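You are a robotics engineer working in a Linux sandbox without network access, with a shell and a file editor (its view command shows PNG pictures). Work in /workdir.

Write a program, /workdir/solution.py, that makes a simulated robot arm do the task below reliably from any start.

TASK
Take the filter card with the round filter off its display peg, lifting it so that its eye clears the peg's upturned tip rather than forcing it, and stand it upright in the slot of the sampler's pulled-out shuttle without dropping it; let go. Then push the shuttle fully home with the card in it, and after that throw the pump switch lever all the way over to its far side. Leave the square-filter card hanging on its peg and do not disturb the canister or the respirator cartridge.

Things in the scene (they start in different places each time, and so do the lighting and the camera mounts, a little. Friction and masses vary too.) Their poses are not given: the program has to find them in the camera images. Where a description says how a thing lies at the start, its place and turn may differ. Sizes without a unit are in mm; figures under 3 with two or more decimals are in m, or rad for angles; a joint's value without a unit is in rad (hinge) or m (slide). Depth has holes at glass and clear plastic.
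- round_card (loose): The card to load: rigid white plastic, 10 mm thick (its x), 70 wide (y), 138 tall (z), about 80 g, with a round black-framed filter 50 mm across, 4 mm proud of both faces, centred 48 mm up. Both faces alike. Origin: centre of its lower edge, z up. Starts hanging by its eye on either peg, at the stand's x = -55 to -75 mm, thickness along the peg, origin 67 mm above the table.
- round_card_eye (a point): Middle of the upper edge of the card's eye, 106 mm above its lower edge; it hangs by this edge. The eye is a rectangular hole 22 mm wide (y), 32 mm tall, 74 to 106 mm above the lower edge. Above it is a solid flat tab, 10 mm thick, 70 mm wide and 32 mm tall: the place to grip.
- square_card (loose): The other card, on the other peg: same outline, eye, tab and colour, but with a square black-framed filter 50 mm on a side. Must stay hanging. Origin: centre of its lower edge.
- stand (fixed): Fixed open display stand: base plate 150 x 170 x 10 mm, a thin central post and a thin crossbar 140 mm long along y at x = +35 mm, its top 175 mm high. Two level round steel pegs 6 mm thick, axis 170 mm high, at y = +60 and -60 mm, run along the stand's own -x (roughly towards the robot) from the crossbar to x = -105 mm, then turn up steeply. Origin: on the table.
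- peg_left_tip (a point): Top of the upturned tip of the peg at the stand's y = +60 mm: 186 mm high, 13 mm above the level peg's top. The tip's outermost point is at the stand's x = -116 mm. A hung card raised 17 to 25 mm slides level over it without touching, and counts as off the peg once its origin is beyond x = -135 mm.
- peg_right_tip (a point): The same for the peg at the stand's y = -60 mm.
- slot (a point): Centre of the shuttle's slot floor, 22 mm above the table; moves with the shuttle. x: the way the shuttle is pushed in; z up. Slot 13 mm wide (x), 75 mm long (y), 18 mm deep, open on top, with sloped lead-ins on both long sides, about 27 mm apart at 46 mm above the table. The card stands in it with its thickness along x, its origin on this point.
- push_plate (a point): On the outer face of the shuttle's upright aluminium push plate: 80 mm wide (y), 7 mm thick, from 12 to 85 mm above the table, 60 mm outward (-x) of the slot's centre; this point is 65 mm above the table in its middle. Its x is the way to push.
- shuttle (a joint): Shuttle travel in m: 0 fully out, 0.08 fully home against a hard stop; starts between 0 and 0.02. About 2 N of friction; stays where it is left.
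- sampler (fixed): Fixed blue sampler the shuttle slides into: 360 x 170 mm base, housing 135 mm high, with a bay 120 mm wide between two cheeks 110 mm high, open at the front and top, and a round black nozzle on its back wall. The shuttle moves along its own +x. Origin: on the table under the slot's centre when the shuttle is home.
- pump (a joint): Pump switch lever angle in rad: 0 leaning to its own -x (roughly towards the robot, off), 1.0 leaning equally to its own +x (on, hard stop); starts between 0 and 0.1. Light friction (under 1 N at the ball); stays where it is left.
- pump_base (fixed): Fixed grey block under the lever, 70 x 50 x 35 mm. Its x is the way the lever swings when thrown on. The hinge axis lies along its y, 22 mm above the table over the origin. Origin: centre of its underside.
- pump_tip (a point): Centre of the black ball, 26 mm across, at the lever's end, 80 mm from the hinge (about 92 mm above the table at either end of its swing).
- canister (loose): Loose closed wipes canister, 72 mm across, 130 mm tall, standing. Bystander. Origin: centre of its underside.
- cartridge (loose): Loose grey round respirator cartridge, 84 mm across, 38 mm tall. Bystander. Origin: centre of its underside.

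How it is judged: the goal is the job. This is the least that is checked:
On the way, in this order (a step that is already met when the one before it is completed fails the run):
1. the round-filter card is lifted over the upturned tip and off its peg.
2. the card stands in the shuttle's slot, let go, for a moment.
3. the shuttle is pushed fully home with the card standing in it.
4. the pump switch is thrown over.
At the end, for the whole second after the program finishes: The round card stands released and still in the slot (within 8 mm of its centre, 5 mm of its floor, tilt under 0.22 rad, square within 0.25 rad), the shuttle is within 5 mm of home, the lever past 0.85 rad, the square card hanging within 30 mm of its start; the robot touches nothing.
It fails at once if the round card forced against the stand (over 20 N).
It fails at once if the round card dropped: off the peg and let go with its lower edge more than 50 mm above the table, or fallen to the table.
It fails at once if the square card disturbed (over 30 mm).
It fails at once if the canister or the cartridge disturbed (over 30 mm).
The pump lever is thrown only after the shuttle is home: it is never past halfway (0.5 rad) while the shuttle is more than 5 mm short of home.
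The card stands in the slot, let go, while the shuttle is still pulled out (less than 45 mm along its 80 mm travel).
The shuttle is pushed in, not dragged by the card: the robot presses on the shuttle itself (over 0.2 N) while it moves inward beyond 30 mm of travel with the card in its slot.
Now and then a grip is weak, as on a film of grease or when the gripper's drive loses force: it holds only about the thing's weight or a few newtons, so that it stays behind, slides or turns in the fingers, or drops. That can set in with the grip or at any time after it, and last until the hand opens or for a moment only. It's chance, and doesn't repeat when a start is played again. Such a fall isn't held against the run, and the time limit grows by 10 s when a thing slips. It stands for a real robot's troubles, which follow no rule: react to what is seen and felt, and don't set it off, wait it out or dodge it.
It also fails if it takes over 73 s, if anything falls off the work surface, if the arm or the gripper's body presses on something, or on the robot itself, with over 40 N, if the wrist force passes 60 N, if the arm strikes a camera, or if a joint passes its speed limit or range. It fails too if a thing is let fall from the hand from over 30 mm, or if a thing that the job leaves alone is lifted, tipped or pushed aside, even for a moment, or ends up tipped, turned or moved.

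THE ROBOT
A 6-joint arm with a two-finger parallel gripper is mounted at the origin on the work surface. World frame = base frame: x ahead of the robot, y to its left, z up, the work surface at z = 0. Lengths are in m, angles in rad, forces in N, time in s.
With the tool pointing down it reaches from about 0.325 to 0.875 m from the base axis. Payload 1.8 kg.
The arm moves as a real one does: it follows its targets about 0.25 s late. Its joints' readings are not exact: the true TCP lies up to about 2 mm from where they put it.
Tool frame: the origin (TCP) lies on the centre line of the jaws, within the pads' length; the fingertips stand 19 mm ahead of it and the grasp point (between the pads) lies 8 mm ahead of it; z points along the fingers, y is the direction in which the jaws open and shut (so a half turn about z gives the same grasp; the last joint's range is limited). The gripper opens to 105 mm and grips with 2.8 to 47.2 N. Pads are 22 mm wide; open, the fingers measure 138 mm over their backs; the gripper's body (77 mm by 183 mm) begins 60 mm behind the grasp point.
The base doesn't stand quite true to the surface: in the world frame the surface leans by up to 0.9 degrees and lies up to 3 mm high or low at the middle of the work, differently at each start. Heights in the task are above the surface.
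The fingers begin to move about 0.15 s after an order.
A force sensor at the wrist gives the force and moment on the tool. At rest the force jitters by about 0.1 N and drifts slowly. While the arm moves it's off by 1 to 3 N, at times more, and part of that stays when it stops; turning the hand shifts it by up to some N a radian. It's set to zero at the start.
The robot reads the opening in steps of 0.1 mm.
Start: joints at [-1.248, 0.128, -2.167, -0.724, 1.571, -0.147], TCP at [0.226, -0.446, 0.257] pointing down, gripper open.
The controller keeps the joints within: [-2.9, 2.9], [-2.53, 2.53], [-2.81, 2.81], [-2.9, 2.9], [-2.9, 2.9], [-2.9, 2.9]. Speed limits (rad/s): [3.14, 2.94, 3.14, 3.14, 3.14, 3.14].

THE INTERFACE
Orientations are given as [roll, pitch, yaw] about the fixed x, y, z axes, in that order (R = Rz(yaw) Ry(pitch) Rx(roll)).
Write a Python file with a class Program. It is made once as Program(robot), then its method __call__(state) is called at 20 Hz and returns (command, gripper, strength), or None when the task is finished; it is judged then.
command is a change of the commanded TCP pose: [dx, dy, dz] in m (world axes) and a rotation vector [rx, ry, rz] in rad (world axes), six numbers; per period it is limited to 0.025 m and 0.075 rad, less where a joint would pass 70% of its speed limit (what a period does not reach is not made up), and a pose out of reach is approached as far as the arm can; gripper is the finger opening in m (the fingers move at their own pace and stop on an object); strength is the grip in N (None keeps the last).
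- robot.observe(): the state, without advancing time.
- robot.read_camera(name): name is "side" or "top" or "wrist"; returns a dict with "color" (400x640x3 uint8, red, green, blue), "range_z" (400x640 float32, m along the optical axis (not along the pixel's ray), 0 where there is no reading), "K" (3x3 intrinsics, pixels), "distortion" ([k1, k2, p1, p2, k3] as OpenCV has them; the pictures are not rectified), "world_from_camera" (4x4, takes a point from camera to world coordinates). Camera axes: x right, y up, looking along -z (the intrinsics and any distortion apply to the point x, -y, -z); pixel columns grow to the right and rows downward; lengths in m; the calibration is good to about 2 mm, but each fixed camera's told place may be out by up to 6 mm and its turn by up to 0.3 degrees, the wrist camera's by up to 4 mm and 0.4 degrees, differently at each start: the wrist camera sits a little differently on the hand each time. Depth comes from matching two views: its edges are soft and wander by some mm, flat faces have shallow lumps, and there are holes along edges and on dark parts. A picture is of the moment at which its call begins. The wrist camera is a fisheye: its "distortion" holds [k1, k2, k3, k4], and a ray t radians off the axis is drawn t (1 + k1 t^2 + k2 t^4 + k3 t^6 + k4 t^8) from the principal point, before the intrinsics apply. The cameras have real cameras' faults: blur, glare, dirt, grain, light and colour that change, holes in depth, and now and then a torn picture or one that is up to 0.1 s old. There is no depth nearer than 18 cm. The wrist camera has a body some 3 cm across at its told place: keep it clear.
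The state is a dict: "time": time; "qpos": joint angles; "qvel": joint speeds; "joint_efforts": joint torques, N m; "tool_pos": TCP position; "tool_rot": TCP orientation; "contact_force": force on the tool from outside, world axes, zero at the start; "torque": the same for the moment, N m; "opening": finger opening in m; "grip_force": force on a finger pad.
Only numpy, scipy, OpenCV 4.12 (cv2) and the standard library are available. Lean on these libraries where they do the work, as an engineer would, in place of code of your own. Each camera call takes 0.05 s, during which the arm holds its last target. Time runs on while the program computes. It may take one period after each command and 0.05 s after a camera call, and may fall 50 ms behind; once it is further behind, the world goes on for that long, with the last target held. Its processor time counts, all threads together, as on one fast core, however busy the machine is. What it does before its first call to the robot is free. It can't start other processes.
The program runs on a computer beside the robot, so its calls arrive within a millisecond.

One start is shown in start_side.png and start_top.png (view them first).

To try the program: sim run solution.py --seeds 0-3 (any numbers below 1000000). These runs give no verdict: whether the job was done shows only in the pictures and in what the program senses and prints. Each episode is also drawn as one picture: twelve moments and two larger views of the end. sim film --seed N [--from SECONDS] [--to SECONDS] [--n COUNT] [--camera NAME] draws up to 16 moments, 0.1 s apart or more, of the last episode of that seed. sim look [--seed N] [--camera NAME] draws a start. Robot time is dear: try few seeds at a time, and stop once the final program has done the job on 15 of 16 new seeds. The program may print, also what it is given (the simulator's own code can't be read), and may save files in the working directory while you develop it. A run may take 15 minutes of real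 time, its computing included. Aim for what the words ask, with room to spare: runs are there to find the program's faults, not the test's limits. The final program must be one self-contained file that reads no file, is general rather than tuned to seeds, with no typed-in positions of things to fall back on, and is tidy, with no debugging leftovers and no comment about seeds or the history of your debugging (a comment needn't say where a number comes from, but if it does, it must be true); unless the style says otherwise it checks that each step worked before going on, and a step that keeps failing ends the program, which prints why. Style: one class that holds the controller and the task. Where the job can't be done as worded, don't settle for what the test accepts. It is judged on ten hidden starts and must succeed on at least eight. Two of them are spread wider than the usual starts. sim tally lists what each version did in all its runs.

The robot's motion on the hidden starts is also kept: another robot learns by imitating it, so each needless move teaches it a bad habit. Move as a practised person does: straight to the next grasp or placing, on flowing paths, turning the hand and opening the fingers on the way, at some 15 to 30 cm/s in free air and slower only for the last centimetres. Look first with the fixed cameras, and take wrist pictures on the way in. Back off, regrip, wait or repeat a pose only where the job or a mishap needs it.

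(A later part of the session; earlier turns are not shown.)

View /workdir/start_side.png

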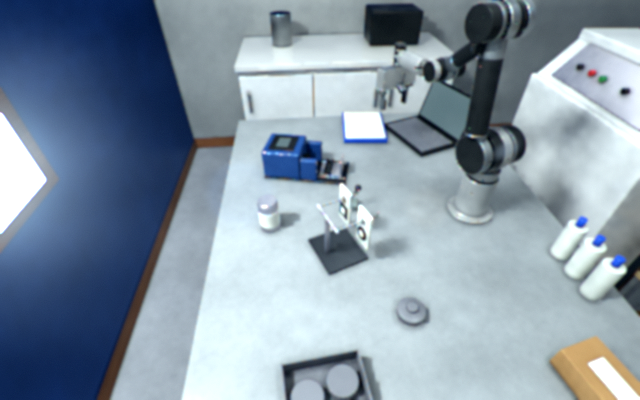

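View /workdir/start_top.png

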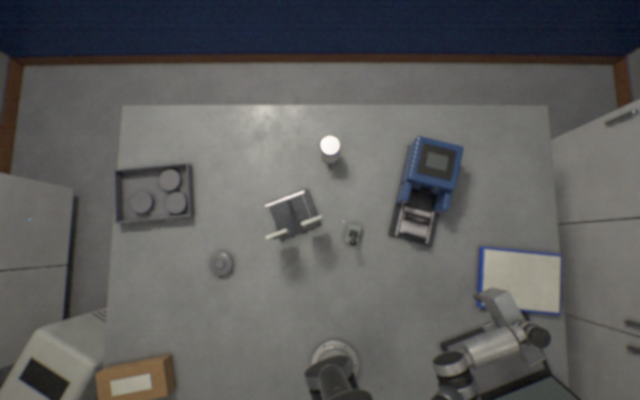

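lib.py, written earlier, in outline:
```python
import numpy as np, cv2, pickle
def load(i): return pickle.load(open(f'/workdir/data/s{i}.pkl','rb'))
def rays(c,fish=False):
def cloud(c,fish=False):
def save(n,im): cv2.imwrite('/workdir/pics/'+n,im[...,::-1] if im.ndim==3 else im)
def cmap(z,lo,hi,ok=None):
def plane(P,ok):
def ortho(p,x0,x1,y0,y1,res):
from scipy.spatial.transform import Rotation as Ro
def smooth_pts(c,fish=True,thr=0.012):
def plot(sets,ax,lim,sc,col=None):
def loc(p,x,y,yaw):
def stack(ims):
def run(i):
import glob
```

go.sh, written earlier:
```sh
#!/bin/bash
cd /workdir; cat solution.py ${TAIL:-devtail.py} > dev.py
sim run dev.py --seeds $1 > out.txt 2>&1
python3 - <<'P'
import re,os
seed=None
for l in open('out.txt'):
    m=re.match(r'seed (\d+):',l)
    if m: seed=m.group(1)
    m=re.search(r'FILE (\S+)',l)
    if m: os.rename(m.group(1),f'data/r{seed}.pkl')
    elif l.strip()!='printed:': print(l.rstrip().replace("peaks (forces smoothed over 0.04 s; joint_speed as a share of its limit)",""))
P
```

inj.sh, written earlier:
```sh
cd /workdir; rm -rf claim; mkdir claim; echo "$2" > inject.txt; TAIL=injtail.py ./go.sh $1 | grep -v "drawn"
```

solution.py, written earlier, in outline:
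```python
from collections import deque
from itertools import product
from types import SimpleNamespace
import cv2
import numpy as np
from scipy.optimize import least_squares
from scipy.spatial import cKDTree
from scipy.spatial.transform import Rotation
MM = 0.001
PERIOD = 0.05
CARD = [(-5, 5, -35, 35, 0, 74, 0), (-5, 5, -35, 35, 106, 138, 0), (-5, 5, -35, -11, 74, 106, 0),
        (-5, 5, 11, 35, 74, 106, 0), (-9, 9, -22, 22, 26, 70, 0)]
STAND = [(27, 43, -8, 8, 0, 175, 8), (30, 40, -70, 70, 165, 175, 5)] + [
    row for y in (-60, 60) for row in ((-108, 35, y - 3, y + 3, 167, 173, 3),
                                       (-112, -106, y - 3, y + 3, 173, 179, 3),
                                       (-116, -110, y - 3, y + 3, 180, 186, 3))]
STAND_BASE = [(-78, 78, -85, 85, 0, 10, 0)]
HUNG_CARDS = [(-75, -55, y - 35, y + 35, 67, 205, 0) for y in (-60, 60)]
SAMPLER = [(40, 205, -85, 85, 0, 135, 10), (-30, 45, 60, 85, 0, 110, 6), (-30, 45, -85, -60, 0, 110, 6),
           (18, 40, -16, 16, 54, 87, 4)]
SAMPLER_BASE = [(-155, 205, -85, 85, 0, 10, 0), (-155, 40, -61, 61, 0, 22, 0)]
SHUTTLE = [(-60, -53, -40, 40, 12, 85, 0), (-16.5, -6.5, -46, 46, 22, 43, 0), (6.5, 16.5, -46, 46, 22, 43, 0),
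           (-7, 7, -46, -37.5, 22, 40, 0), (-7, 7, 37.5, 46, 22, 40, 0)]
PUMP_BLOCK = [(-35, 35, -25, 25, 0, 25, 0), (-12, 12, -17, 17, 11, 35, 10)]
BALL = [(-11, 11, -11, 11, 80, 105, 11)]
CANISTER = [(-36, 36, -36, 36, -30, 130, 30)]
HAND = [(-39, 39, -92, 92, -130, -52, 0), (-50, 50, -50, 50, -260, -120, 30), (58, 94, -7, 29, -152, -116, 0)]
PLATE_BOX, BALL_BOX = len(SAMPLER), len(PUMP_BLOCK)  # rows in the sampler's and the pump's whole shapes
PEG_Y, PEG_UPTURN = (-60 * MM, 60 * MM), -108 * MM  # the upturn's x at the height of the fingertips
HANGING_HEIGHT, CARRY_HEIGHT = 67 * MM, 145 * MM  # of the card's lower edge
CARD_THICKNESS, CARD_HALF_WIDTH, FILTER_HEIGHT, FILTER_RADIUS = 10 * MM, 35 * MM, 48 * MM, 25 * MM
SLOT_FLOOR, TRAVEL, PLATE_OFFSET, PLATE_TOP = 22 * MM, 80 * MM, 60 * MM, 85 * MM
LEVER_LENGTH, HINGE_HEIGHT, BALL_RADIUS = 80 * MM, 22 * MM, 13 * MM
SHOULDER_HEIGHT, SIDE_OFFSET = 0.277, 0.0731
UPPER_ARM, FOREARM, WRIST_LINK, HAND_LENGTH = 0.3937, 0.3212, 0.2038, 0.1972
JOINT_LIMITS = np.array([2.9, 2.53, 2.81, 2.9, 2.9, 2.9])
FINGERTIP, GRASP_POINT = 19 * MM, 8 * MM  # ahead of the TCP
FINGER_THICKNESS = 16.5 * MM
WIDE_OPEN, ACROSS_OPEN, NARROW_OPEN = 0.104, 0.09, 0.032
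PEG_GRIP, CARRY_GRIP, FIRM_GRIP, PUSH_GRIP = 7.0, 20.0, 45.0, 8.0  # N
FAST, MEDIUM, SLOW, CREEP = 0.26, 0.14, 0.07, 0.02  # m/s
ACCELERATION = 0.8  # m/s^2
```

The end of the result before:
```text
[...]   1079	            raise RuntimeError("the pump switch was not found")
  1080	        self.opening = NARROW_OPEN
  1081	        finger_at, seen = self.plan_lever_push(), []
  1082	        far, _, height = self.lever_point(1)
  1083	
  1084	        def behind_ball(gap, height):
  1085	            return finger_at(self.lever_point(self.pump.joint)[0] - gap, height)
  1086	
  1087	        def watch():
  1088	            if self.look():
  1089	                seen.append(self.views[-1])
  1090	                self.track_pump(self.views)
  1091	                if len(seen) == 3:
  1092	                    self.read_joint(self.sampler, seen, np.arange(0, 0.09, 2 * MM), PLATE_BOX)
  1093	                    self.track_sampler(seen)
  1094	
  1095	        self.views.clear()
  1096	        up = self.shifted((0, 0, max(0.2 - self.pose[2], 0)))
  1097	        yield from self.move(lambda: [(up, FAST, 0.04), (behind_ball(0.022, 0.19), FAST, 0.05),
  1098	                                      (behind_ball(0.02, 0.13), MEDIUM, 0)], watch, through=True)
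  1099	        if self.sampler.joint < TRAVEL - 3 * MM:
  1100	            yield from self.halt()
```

```bash
cd /workdir && cat -n solution.py | sed -n 259,302p; cat -n solution.py | sed -n 758,866p
```

```bash
cd /workdir && cat -n solution.py | sed -n 1095,1140p; cat devtail.py go.sh inj.sh summ.py tl.py off.py; python3 tl.py 102 18.8 20.6 0.1
```

```text
   259	    def make_view(self, name, shot):
   260	        """What stands on the table in one picture. The camera's told pose is levelled on the table itself."""
   261	        points, clear = self.depth_points(name, shot)
   262	        told = np.linalg.inv(self.world_from_table) @ shot["world_from_camera"]
   263	        plane = self.table_plane(self.apply(told, points[::41]))
   264	        if plane is None:
   265	            return None
   266	        T = told.copy()
   267	        T[:3, :3] = self.frame(rotvec=(-plane[1], plane[0], 0))[:3, :3] @ told[:3, :3]
   268	        T[2, 3] -= plane @ (told[0, 3], told[1, 3], 1)
   269	        height = points @ T[2, :3].astype(np.float32) + T[2, 3]
   270	        raised = (height > 0.007) & (height < 0.4)
   271	        points = self.apply(T, points[raised])
   272	        return SimpleNamespace(points=points[self.in_area(points) & clear[raised]], all_points=points,
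   273	                               T=T, told=told, shot=shot)
   274	
   275	    def look(self):
   276	        """Take a wrist picture and add it to the recent views."""
   277	        view = self.make_view("wrist", self.robot.read_camera("wrist"))
   278	        if view:
   279	            self.views.append(view)
   280	        return view
   281	
   282	    def fit(self, thing, views, freedom, gate=10 * MM, noise=1.5 * MM, count=400):
   283	        """Move a thing onto the depth points within `gate` of it. Returns how many points per view lie on it.
   284	
   285	        freedom: how far it may be off along and about its own axes and in its joint (0 holds that fixed).
   286	        """
   287	        shape = thing.shape(thing.joint)
   288	        reach = shape[:, 3:6] + shape[:, 6:] + gate
   289	        low, high = (shape[:, :3] - reach).min(axis=0), (shape[:, :3] + reach).max(axis=0)
   290	        points, eyes = [np.empty((0, 3))], [np.empty((0, 3))]
   291	        for view in views:
   292	            z = view.points[:, 2]
   293	            near = self.local(thing.T, view.points[(z > thing.heights[0]) & (z < thing.heights[1])])
   294	            points.append(near[((near > low) & (near < high)).all(axis=1)])
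   295	            eyes.append(np.broadcast_to(self.local(thing.T, view.T[:3, 3]), points[-1].shape))
   296	        points, eyes = np.vstack(points), np.vstack(eyes)
   297	        chosen = self.rng.permutation(len(points))[:2 * count]
   298	        near = chosen[self.face_distance(shape, points[chosen], eyes[chosen]) < gate]
   299	        if len(near) < 15:
   300	            return 0
   301	        per_view = len(points) * len(near) / len(chosen) / len(views)
   302	        points, eyes = points[near[:count]], eyes[near[:count]]
   758	
   759	    def choose_card(self):
   760	        """Head for the front of the stand, looking on the way, until it is plain which filter is round."""
   761	        def watch():
   762	            view = self.look()
   763	            if not view:
   764	                return
   765	            self.overview.append(view)
   766	            self.track_pump([view])
   767	            if np.linalg.norm(view.T[:2, 3] - self.stand.T[:2, 3]) > 0.42:
   768	                self.track_sampler([view])
   769	                return
   770	            self.track_stand(self.cards)
   771	            self.roundness += [self.roundness_in_depth(card, view) + self.roundness_in_colour(card, y, view)
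   772	                               for card, y in zip(self.cards, PEG_Y)]
   773	
   774	        def decided():
   775	            return np.ptp(self.roundness) > 0.75
   776	
   777	        for viewpoint in ((-0.19, -0.08, 0.265), (-0.2, 0.0, 0.24), (-0.2, -0.16, 0.24)):
   778	            route = [(self.pose_at_stand(viewpoint), FAST, 0)]
   779	            if (yield from self.move(route, watch, stop=decided)) or (yield from self.wait(0.8, decided, watch)):
   780	                break
   781	        if np.ptp(self.roundness) < 0.25:
   782	            raise RuntimeError("cannot tell the round filter from the square one")
   783	        index = np.argmax(self.roundness)
   784	        self.card, self.other_card, self.peg_y = self.cards[index], self.cards[1 - index], PEG_Y[index]
   785	        return self.grip_tab
   786	
   787	    def grip_tab(self):
   788	        """Take the hung card by its tab, with the fingertips just above the peg."""
   789	        def watch():
   790	            if self.look():
   791	                self.track_stand([self.card])
   792	
   793	        def grip_pose(above):
   794	            # The outer finger shares out the room between the card and the peg's upturn, or else stays above it.
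   795	            x, y, _ = self.local(self.stand.T, self.card.T[:3, 3])
   796	            room = x - CARD_THICKNESS / 2 - PEG_UPTURN - FINGER_THICKNESS
   797	            if room > 7 * MM:
   798	                x += max(0, NARROW_OPEN - CARD_THICKNESS - room) / 2
   799	            else:
   800	                above += 0.009
   801	            return self.pose_at_stand((x, y, HANGING_HEIGHT + 0.113 + FINGERTIP + above))
   802	
   803	        self.opening = NARROW_OPEN
   804	        if np.linalg.norm(self.pose[:2] - grip_pose(0)[:2]) > 8 * MM or self.speed:
   805	            yield from self.move(lambda: [(grip_pose(0.06), FAST, 0.035), (grip_pose(0.03), 0.1, 0)], watch, through=True)
   806	        blocked = self.force_guard(DOWN, 6)
   807	        yield from self.move([(grip_pose(0.008), SLOW, MM), (grip_pose(0), 0.04, 0)], stop=blocked)
   808	        yield from self.wait(0.6, lambda: blocked() or self.arrived(8 * MM))
   809	        if blocked() or not (yield from self.grip(PEG_GRIP, CARD_THICKNESS)):
   810	            return self.find_card
   811	        self.held, self.held_by_tab = np.eye(4), True
   812	        self.held[:3] = np.c_[(0, 1, 0), (1, 0, 0), DOWN, self.local(self.tool, self.card.T[:3, 3]) * (1, 0, 1)]
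   813	        return self.unhook
   814	
   815	    def card_gone(self):
   816	        return self.state["opening"] < (CARD_THICKNESS if self.held_by_tab else 2 * CARD_HALF_WIDTH) - 2.5 * MM
   817	
   818	    def unhook(self):
   819	        """Raise the card and draw it level over the peg's tip. If it lags or snags, hang it up again."""
   820	        first_grip = self.held.copy()
   821	
   822	        def watch():
   823	            view = self.look()
   824	            if view:
   825	                self.track_held_card(view)
   826	
   827	        def card_x():
   828	            return self.local(self.stand.T, (self.tool @ self.held)[:3, 3])[0]
   829	
   830	        def along_peg(x):
   831	            return self.shifted(self.stand.T[:3, 0] * (x - self.local(self.stand.T, self.pose[:3])[0]))
   832	
   833	        def trouble():
   834	            slid = self.held[2, 3] - first_grip[2, 3]
   835	            return self.card_gone() or snagged() or (slid > 5 * MM and card_x() > -0.098)
   836	
   837	        yield from self.rise(0.021, watch)
   838	        snagged = self.force_guard(-self.stand.T[:3, 0], 5)
   839	        if not (yield from self.move([(along_peg(-0.138), 0.08, 0)], watch, every=2, stop=trouble, through=True)):
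   840	            return self.stand_in_slot
   841	        yield from self.halt()
   842	        yield from self.move([(along_peg(max(card_x(), -0.075)), SLOW, 0)], stop=self.card_gone)
   843	        yield from self.wait(0.4, self.card_gone, watch)
   844	        if self.card_gone():
   845	            return self.find_card
   846	        raised = np.clip((self.tool @ self.held)[2, 3] - HANGING_HEIGHT - 2 * MM, 0, 0.021)
   847	        yield from self.press([(self.shifted((0, 0, -raised)), 0.03, 0)], self.force_guard(DOWN, 4))
   848	        yield from self.release(NARROW_OPEN)
   849	        self.card.T = self.hanging_frame(card_x(), self.peg_y)
   850	        self.views.clear()
   851	        return self.grip_tab
   852	
   853	    def stand_in_slot(self):
   854	        """Carry the card over the slot, lower it until it stands on the floor, and let go."""
   855	        first_grip, recent, aim = self.held.copy(), deque(maxlen=4), 0.0
   856	        facing = 0 if self.held_by_tab else self.placing_turn
   857	
   858	        def watch():
   859	            before, view = self.held.copy(), self.look()
   860	            if not view:
   861	                return
   862	            if self.track_held_card(view):
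   863	                # Average out the noise, but follow a real slip at once.
   864	                recent.append(self.held[:3, 3].copy())
   865	                if np.ptp(recent, axis=0).max() < 2.5 * MM:
   866	                    self.held[:3, 3] = np.mean(recent, axis=0)
```

```text
  1095	        self.views.clear()
  1096	        up = self.shifted((0, 0, max(0.2 - self.pose[2], 0)))
  1097	        yield from self.move(lambda: [(up, FAST, 0.04), (behind_ball(0.022, 0.19), FAST, 0.05),
  1098	                                      (behind_ball(0.02, 0.13), MEDIUM, 0)], watch, through=True)
  1099	        if self.sampler.joint < TRAVEL - 3 * MM:
  1100	            yield from self.halt()
  1101	            yield from self.rise(0.24 - self.pose[2])
  1102	            return self.push_shuttle
  1103	
  1104	        route = [(behind_ball(0.014, height), MEDIUM, 0.014), (behind_ball(-0.008, height), 0.05, MM),
  1105	                 (finger_at(far - 0.004, height), 0.08, MM), (finger_at(far + 0.016, height), 0.025, 0)]
  1106	        if (yield from self.push_to_stop(route, finger_at(far, height))):
  1107	            self.pump.joint = 1.0
  1108	        yield from self.move([(finger_at(far - 0.02, height + 0.008), MEDIUM, 0.015), (finger_at(far - 0.03, 0.16), FAST, 0)])
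  1109	        yield from self.wait(0.15)
  1110	        self.views.clear()
  1111	        yield from self.wait(0.25, watch=self.look)
  1112	        self.read_joint(self.pump, self.views, np.arange(0, 1.15, 0.04), BALL_BOX)
  1113	        self.track_pump(self.views)
  1114	        return None if self.pump.joint > 0.92 else self.throw_lever

import pickle, os, time, traceback
Base = Program
class Program(Base):
    def __init__(s, robot):
        super().__init__(robot); s.phase=''
        s.dir='/workdir/data/tmp%d'%int.from_bytes(os.urandom(4),'big'); os.mkdir(s.dir); s.n=0; s.out=open(s.dir+'/000','wb'); print('FILE',s.dir)
    def put(s,k,v):
        if s.out.tell()>3e7: s.n+=1; s.out=open(s.dir+'/%03d'%s.n,'wb')
        pickle.dump((k,v),s.out,5); s.out.flush()
    def stack(s):
        g=s.task; n=[]
        while g is not None and hasattr(g,'gi_code'):
            n.append(g.gi_code.co_name); g=g.gi_yieldfrom
        return '/'.join(n[1:])
    def make_view(s,name,shot):
        v=super().make_view(name,shot)
        s.put('shots',(s.state['time'],s.phase,name,shot,s.state,None if v is None else v.T,s.world_from_table)); return v
    def __call__(s, st):
        try: c=super().__call__(st)
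        except Exception: print(traceback.format_exc()); c=None
        s.phase=s.stack()
        f=lambda t:(t.T.copy(),t.joint)
        if hasattr(s,'pose'):
            s.put('log',dict(t=st['time'],phase=s.phase,st=st,pose=s.pose.copy(),tool=s.tool,force=st['contact_force'],extra={k:getattr(s,k,None) for k in ('strength','pump_seen')},op=s.opening,sampler=f(s.sampler),stand=f(s.stand),pump=f(s.pump),cards=[f(k) for k in s.cards],round=s.roundness.copy(),held=getattr(s,'held',np.eye(4)).copy()))
        if c is None:
            s.put('end',{n:s.robot.read_camera(n) for n in ('top','side','wrist')})
        return c
#!/bin/bash
cd /workdir; cat solution.py ${TAIL:-devtail.py} > dev.py
sim run dev.py --seeds $1 > out.txt 2>&1
python3 - <<'P'
import re,os
seed=None
for l in open('out.txt'):
    m=re.match(r'seed (\d+):',l)
    if m: seed=m.group(1)
    m=re.search(r'FILE (\S+)',l)
    if m: os.system(f'rm -rf data/r{seed}; mv {m.group(1)} data/r{seed}')
    elif l.strip()!='printed:': print(l.rstrip().replace("peaks (forces smoothed over 0.04 s; joint_speed as a share of its limit)",""))
P
cd /workdir; rm -rf claim; mkdir claim; echo "$2" > inject.txt; TAIL=injtail.py ./go.sh $1 | grep -v "drawn"
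import sys; from lib import *
np.set_printoptions(suppress=True,linewidth=220)
for sd in sys.argv[1:]:
    d=run(sd);L=d['log'];ph=[];last=None
    for l in L:
        p=l['phase'].split('/')[0]
        if p!=last: ph.append([p,l['t'],[]]);last=p
        ph[-1][2].append(l)
    print('seed',sd,'round',L[-1]['round'].round(2),'travel %.1f lever %.2f'%(L[-1]['sampler'][1]*1e3,L[-1]['pump'][1]),'q3 %.2f'%min(l['st']['qpos'][2] for l in L),'pumpseen',ph[0][2][-1]['extra'].get('pump_seen'))
    o=[]
    for p,t,ls in ph[:-1]:
        F=np.array([l['force'] for l in ls]);x='%s@%.1f F%.0f'%(p[:6],t,np.linalg.norm(F-np.median(F,axis=0),axis=1).max())
        if p in('unhook','stand_in_slot'):
            H=np.array([l['held'][:3,3] for l in ls])*1e3;x+=' d%s'%np.ptp(H,axis=0).round(1)+(' x%.0f'%((np.linalg.inv(ls[0]['stand'][0])@ls[0]['cards'][int(np.argmax(ls[0]['round']))][0])[0,3]*1e3) if p=='unhook' else '')
        if p=='stand_in_slot':
            k=[l for l in ls if 'press' in l['phase']];w=sum(l['phase']=='stand_in_slot/wait' for l in ls)
            if k:
                o_=np.array([(np.linalg.inv(l['sampler'][0])@l['tool']@l['held'])[:3,3] for l in k])*1e3
                x+=' y%.1f z%.1f wait%d halts%d'%(o_[np.argmin(abs(o_[:,2]-40)),1],o_[-1,2],w,sum('halt' in l['phase'] for l in ls))
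        if p in('push_shuttle','throw_lever'): x+=' tilt%s'%ls[-1]['pose'][3:5].round(2)
        o.append(x)
    print('    ',' | '.join(o))
import sys; from lib import *
np.set_printoptions(suppress=True,linewidth=220)
d=run(sys.argv[1]);a=float(sys.argv[2]) if len(sys.argv)>2 else 0;b=float(sys.argv[3]) if len(sys.argv)>3 else 99;k=int(sys.argv[4]) if len(sys.argv)>4 else 1
for l in d['log'][::k]:
    if a<=l['t']<=b: print('%.2f'%l['t'],l['phase'][-34:],(l['pose'][:3]*1e3).round(1),((l['tool'][:3,3]-l['pose'][:3])*1e3).round(1),'F',l['force'].round(1),'M',l['st']['torque'].round(2),'op %.1f %.1f'%(l['st']['opening']*1e3,l['st']['grip_force']))
from lib import *
import solution as S
np.set_printoptions(suppress=True,linewidth=220)
def prog(d,t):
    p=S.Program(None);l=min(d['log'],key=lambda l:abs(l['t']-t));p.world_from_table=d['shots'][-1][6]
    for n in ('sampler','stand','pump'): getattr(p,n).T,getattr(p,n).joint=l[n]
    for c,k in zip(p.cards,l['cards']): c.T=k[0]
    p.held=l['held'].copy();p.state=l['st'];return p
def views(p,d,a,b): return [(s[0],p.make_view(s[2],s[3])) for s in d['shots'] if a<=s[0]<=b]
Traceback (most recent call last):
  File "/workdir/tl.py", line 3, in <module>
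    d=run(sys.argv[1]);a=float(sys.argv[2]) if len(sys.argv)>2 else 0;b=float(sys.argv[3]) if len(sys.argv)>3 else 99;k=int(sys.argv[4]) if len(sys.argv)>4 else 1
                                                                                                                        ~~~^^^^^^^^^^^^^
ValueError: invalid literal for int() with base 10: '0.1'
```

```bash
cd /workdir && python3 tl.py 102 18.3 20.1 1; python3 - <<'E'
from lib import *
import solution as S
np.set_printoptions(suppress=True,linewidth=220,precision=1)
for sd in (102,101):
  d=run(sd)
  print(sd)
  for l in d['log']:
    if l['phase'].startswith('throw_lever/push'):
        T=np.linalg.inv(l['pump'][0])@l['tool']
        print('%.2f'%l['t'],T[:3,3]*1e3,'j %.2f'%l['pump'][1],'op %.1f'%(l['st']['opening']*1e3),l['pump'][0][:3,:3].T@l['force'])
        if l['t']>20.2: break
E
```

```text
18.30 throw_lever/move [377.9 -41.1 198. ] [ 46.7 -45.5   8.5] F [-0.3  1.3  0.4] M [ 0.   -0.02 -0.  ] op 32.0 0.0
18.35 throw_lever/move [374.3 -37.5 193.4] [ 43.7 -42.2  14. ] F [-0.5 -1.3  1. ] M [-0.03 -0.06  0.  ] op 32.0 0.0
18.45 throw_lever/move [370.7 -33.9 180.6] [ 32.7 -31.   25.6] F [ 0.9 -0.7 -0.1] M [-0.01 -0.04 -0.01] op 32.0 0.0
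18.50 throw_lever/move [370.6 -33.9 173.6] [ 26.1 -24.4  31.4] F [ 1.1 -0.3  0.7] M [ 0.   -0.03 -0.01] op 32.0 0.0
18.55 throw_lever/move [370.4 -34.7 166.7] [ 20.9 -18.3  36.9] F [ 0.4 -1.3  0.8] M [-0.03 -0.06 -0.01] op 32.0 0.0
18.65 throw_lever/move [370.8 -35.  152.7] [11.1 -9.3 42.9] F [0.1 0.7 1. ] M [-0.02 -0.04 -0.01] op 32.0 0.0
18.70 throw_lever/move [371.  -35.1 146.7] [ 8.3 -6.5 44.4] F [-0.2  0.4  0.4] M [-0.03 -0.04 -0.01] op 32.0 0.0
18.75 hrow_lever/push_to_stop/press/move [371.2 -35.3 139.7] [ 6.3 -4.6 46.7] F [-0.3  0.2  0.2] M [-0.02 -0.03 -0.01] op 32.0 0.0
18.80 hrow_lever/push_to_stop/press/move [371.5 -35.6 132.7] [ 5.4 -3.5 48.3] F [-0.2  0.2  1. ] M [-0.03 -0.04 -0.  ] op 32.0 0.0
18.85 hrow_lever/push_to_stop/press/move [371.9 -35.9 125.7] [ 4.7 -2.8 48.5] F [-0.2 -0.4  1.8] M [-0.04 -0.06 -0.01] op 32.0 0.0
18.90 hrow_lever/push_to_stop/press/move [372.5 -36.5 119.1] [ 3.5 -1.9 47.1] F [-0.  -0.5 -0.5] M [-0.04 -0.06 -0.  ] op 32.0 0.0
18.95 hrow_lever/push_to_stop/press/move [373.6 -37.4 113.8] [ 2.  -0.8 44.4] F [ 0.5 -1.4 -0.2] M [-0.04 -0.07 -0.  ] op 32.0 0.0
19.00 hrow_lever/push_to_stop/press/move [376.  -39.4 110.8] [-0.6  1.2 39.6] F [-0.3 -1.1  0.2] M [-0.05 -0.07 -0.  ] op 32.0 0.0
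19.05 hrow_lever/push_to_stop/press/move [378.3 -41.4 109.6] [-2.8  3.2 33.3] F [ 0.8  0.3 -0.3] M [-0.05 -0.08 -0.  ] op 32.0 0.0
19.10 hrow_lever/push_to_stop/press/move [380.2 -43.  109.2] [-4.5  4.6 26.6] F [ 0.6  0.2 -0.3] M [-0.04 -0.07  0.  ] op 32.0 0.0
19.15 hrow_lever/push_to_stop/press/move [382.1 -44.7 109. ] [-5.9  6.1 20.2] F [-0.1 -0.4 -0.6] M [-0.04 -0.07 -0.01] op 32.0 0.0
19.20 hrow_lever/push_to_stop/press/move [384.  -46.3 108.9] [-7.1  7.4 14.5] F [ 1.  -0.9 -1.1] M [-0.04 -0.07 -0.  ] op 32.0 0.0
19.25 hrow_lever/push_to_stop/press/move [385.9 -47.9 108.9] [-8.2  8.7  9.9] F [ 0.2 -0.4 -0.7] M [-0.06 -0.09  0.01] op 32.0 0.0
19.30 hrow_lever/push_to_stop/press/move [387.8 -49.5 108.9] [-9.9 10.2  6.2] F [-0.  -0.5 -0.4] M [-0.05 -0.09 -0.01] op 32.0 0.0
19.35 hrow_lever/push_to_stop/press/move [389.7 -51.2 108.9] [-11.7  11.8   3.7] F [ 0.5 -0.5 -0.7] M [-0.02 -0.09 -0.01] op 32.0 0.0
19.40 hrow_lever/push_to_stop/press/move [391.6 -52.8 108.9] [-13.2  12.7   2. ] F [-0.4 -0.2 -0.5] M [-0.03 -0.06 -0.  ] op 32.0 0.0
19.45 hrow_lever/push_to_stop/press/move [393.5 -54.4 108.9] [-13.   12.6   1.6] F [ 0.2  0.2 -0.1] M [-0.04 -0.06  0.  ] op 32.0 0.0
19.50 hrow_lever/push_to_stop/press/move [396.5 -57.  108.9] [-13.4  13.    1.7] F [0.6 0.1 0.2] M [-0.05 -0.07 -0.01] op 32.0 0.0
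19.55 hrow_lever/push_to_stop/press/move [399.6 -59.6 108.9] [-13.6  13.3   2.1] F [ 0.6 -0.3  0. ] M [-0.05 -0.08 -0.01] op 32.0 0.0
19.60 hrow_lever/push_to_stop/press/move [402.6 -62.2 108.9] [-13.7  13.6   2.6] F [0.7 0.3 0.5] M [-0.05 -0.07  0.  ] op 32.0 0.0
19.65 hrow_lever/push_to_stop/press/move [405.6 -64.8 108.9] [-13.9  13.9   3.2] F [-11.7   5.5  21.1] M [ 0.98  2.22 -0.02] op 31.0 8.2
19.70 hrow_lever/push_to_stop/press/halt [394.6 -53.3 112.7] [0. 0. 0.] F [-12.4   5.6  22.2] M [ 0.96  2.28 -0.01] op 26.8 8.3
19.75 throw_lever/move [396.1 -54.7 112.9] [ 1.2 -0.9  0. ] F [-12.6   5.5  22. ] M [ 0.98  2.35 -0.  ] op 21.8 8.3
19.80 throw_lever/move [399.  -57.4 113.3] [ 0.9 -0.5 -0.2] F [-12.2   4.2  22.5] M [0.93 2.33 0.01] op 16.7 8.2
19.85 throw_lever/move [403.4 -61.4 113.9] [-2.4  2.7 -1. ] F [-0.6  0.8  3.7] M [0.2  0.24 0.  ] op 24.0 1.5
19.90 throw_lever/move [408.5 -66.2 114.5] [-8.3  7.8 -2.4] F [-1.4  1.9  3.2] M [ 0.33  0.23 -0.01] op 29.2 1.5
19.95 throw_lever/move [413.6 -70.9 115.2] [-14.3  12.7  -3.8] F [0.2 0.2 0.8] M [ 0.06 -0.03 -0.  ] op 31.0 0.4
20.00 throw_lever/move [418.7 -75.6 116.4] [-19.9  17.5  -5.5] F [-0.   0.2 -0.4] M [-0.   -0.02 -0.01] op 31.7 0.1
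20.05 throw_lever/move [422.9 -79.4 120.4] [-22.6  20.4  -8.9] F [-2.3  0.5  2.8] M [ 0.09  0.39 -0.01] op 31.8 1.4
20.10 throw_lever/move [424.4 -80.9 126.3] [-21.1  19.4 -13.7] F [-1.8  0.3  2.8] M [ 0.03  0.33 -0.  ] op 31.9 1.1
102
18.75 [-89.6   0.6 186.4] j 0.06 op 32.0 [-0.4 -0.1  0.2]
18.80 [-90.6   0.8 181. ] j 0.06 op 32.0 [-0.3  0.1  1. ]
18.85 [-91.1   0.9 174.2] j 0.06 op 32.0 [ 0.1 -0.4  1.8]
18.90 [-91.7   0.8 166.3] j 0.06 op 32.0 [ 0.3 -0.4 -0.5]
18.95 [-92.1   0.7 158.2] j 0.06 op 32.0 [ 1.3 -0.7 -0.2]
19.00 [-92.3   0.6 150.4] j 0.06 op 32.0 [ 0.5 -1.   0.2]
19.05 [-92.2   0.6 142.9] j 0.06 op 32.0 [ 0.4  0.7 -0.3]
19.10 [-91.9   0.6 135.8] j 0.06 op 32.0 [ 0.3  0.6 -0.3]
19.15 [-91.5   0.7 129.2] j 0.06 op 32.0 [ 0.2 -0.4 -0.6]
19.20 [-90.7   1.  123.4] j 0.06 op 32.0 [ 1.4 -0.  -1.1]
19.25 [-89.9   1.3 118.8] j 0.06 op 32.0 [ 0.4 -0.2 -0.7]
19.30 [-89.7   1.3 115.1] j 0.06 op 32.0 [ 0.3 -0.4 -0.4]
19.35 [-89.6   1.4 112.6] j 0.06 op 32.0 [ 0.7 -0.  -0.7]
19.40 [-88.8   1.1 110.9] j 0.06 op 32.0 [-0.2 -0.4 -0.5]
19.45 [-86.1   1.1 110.4] j 0.06 op 32.0 [ 0.1  0.3 -0.1]
19.50 [-82.7   1.2 110.6] j 0.06 op 32.0 [0.4 0.5 0.2]
19.55 [-79.    1.3 111. ] j 0.06 op 32.0 [0.6 0.2 0. ]
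19.60 [-75.2   1.4 111.5] j 0.06 op 32.0 [0.4 0.7 0.5]
19.65 [-71.6   1.5 112.1] j 0.06 op 31.0 [-12.4  -3.4  21.1]
19.70 [-67.8   1.6 112.7] j 0.06 op 26.8 [-13.   -3.8  22.2]
21.75 [-52.7   0.5 177.7] j 0.57 op 32.0 [ 0.2 -0.5 -0.9]
101
18.32 [-101.1   -3.5  169.9] j 0.01 op 32.0 [ 0.8 -4.9  0.5]
18.37 [-101.3   -2.5  162.9] j 0.01 op 32.0 [ 0.6 -5.3  0.1]
18.42 [-101.4   -1.7  157. ] j 0.01 op 32.0 [ 1.  -4.4 -0. ]
18.47 [-101.1   -1.1  151.9] j 0.01 op 32.0 [ 0.5 -4.6  0.4]
18.52 [-100.5   -0.7  147.1] j 0.01 op 32.0 [ 0.8 -5.6  0.6]
18.57 [-99.8  -0.5 141.9] j 0.01 op 32.0 [ 0.7 -6.2  0.5]
18.62 [-99.2  -0.3 135.9] j 0.01 op 32.0 [ 0.5 -5.8  0.3]
18.67 [-98.7  -0.2 129.5] j 0.01 op 32.0 [-0.1 -5.4  0.2]
18.72 [-98.3  -0.1 123. ] j 0.01 op 32.0 [ 0.3 -5.2  0.3]
18.77 [-98.7   0.1 116.6] j 0.01 op 32.0 [ 1.3 -5.4 -0.1]
18.82 [-99.5   0.3 111. ] j 0.01 op 32.0 [-0.4 -5.4 -0.4]
18.87 [-98.5   0.3 107.5] j 0.01 op 32.0 [-0.5 -5.5 -0.6]
18.92 [-95.7   0.2 105.9] j 0.01 op 32.0 [ 0.6 -5.3 -0.4]
18.97 [-92.4   0.  105.2] j 0.01 op 32.0 [ 1.1 -5.1 -0.3]
19.02 [-89.   -0.1 105.2] j 0.01 op 32.0 [ 0.8 -5.3 -0.1]
19.07 [-85.5  -0.3 105.6] j 0.01 op 32.0 [ 0.9 -4.9 -0.1]
19.12 [-81.9  -0.4 106.2] j 0.01 op 32.0 [ 0.1 -5.5  0.1]
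19.17 [-79.   -0.5 106.5] j 0.01 op 31.9 [-1.8 -5.1  3.3]
19.22 [-76.6  -0.4 106.1] j 0.01 op 31.9 [-3.1 -5.8  4.3]
19.27 [-73.7  -0.4 105.8] j 0.01 op 31.9 [-3.  -5.2  3.8]
19.32 [-70.5  -0.4 105.4] j 0.01 op 31.9 [-2.  -5.3  2.7]
19.37 [-67.1  -0.4 105. ] j 0.01 op 31.9 [-1.7 -4.5  2.1]
19.42 [-63.5  -0.4 104.6] j 0.01 op 31.9 [-1.6 -5.1  2.4]
19.47 [-59.8  -0.4 104.1] j 0.01 op 31.9 [-1.6 -5.1  2.3]
19.52 [-56.1  -0.5 103.8] j 0.01 op 32.0 [-1.6 -5.6  1.9]
19.57 [-52.3  -0.6 103.5] j 0.01 op 32.0 [-0.6 -4.9  1.7]
19.62 [-48.4  -0.6 103.4] j 0.01 op 32.0 [-1.1 -4.3  1.2]
19.67 [-44.5  -0.6 103.3] j 0.01 op 32.0 [-1.  -4.1  1.6]
19.72 [-40.5  -0.6 103.2] j 0.01 op 32.0 [-1.3 -5.   1. ]
19.77 [-36.6  -0.6 103.1] j 0.01 op 32.0 [-0.9 -5.   1.4]
19.82 [-32.6  -0.6 103.1] j 0.01 op 32.0 [-0.4 -5.   0.5]
19.87 [-28.7  -0.5 103.1] j 0.01 op 32.0 [-0.3 -5.1  1. ]
19.92 [-24.8  -0.6 103. ] j 0.01 op 32.0 [-0.3 -5.7 -0.3]
19.97 [-21.2  -0.5 102.8] j 0.01 op 32.0 [-0.6 -5.5 -1. ]
20.02 [-18.1  -0.5 102.6] j 0.01 op 32.0 [-0.1 -5.1 -1. ]
20.07 [-15.4  -0.5 102.5] j 0.01 op 32.0 [-0.3 -5.3 -1.3]
20.12 [-13.2  -0.5 102.5] j 0.01 op 32.0 [-0.3 -4.9 -0.3]
20.17 [-11.3  -0.5 102.6] j 0.01 op 32.0 [-0.5 -4.9 -0.6]
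20.22 [ -9.6  -0.5 102.7] j 0.01 op 32.0 [-1.  -4.5 -1.3]
```

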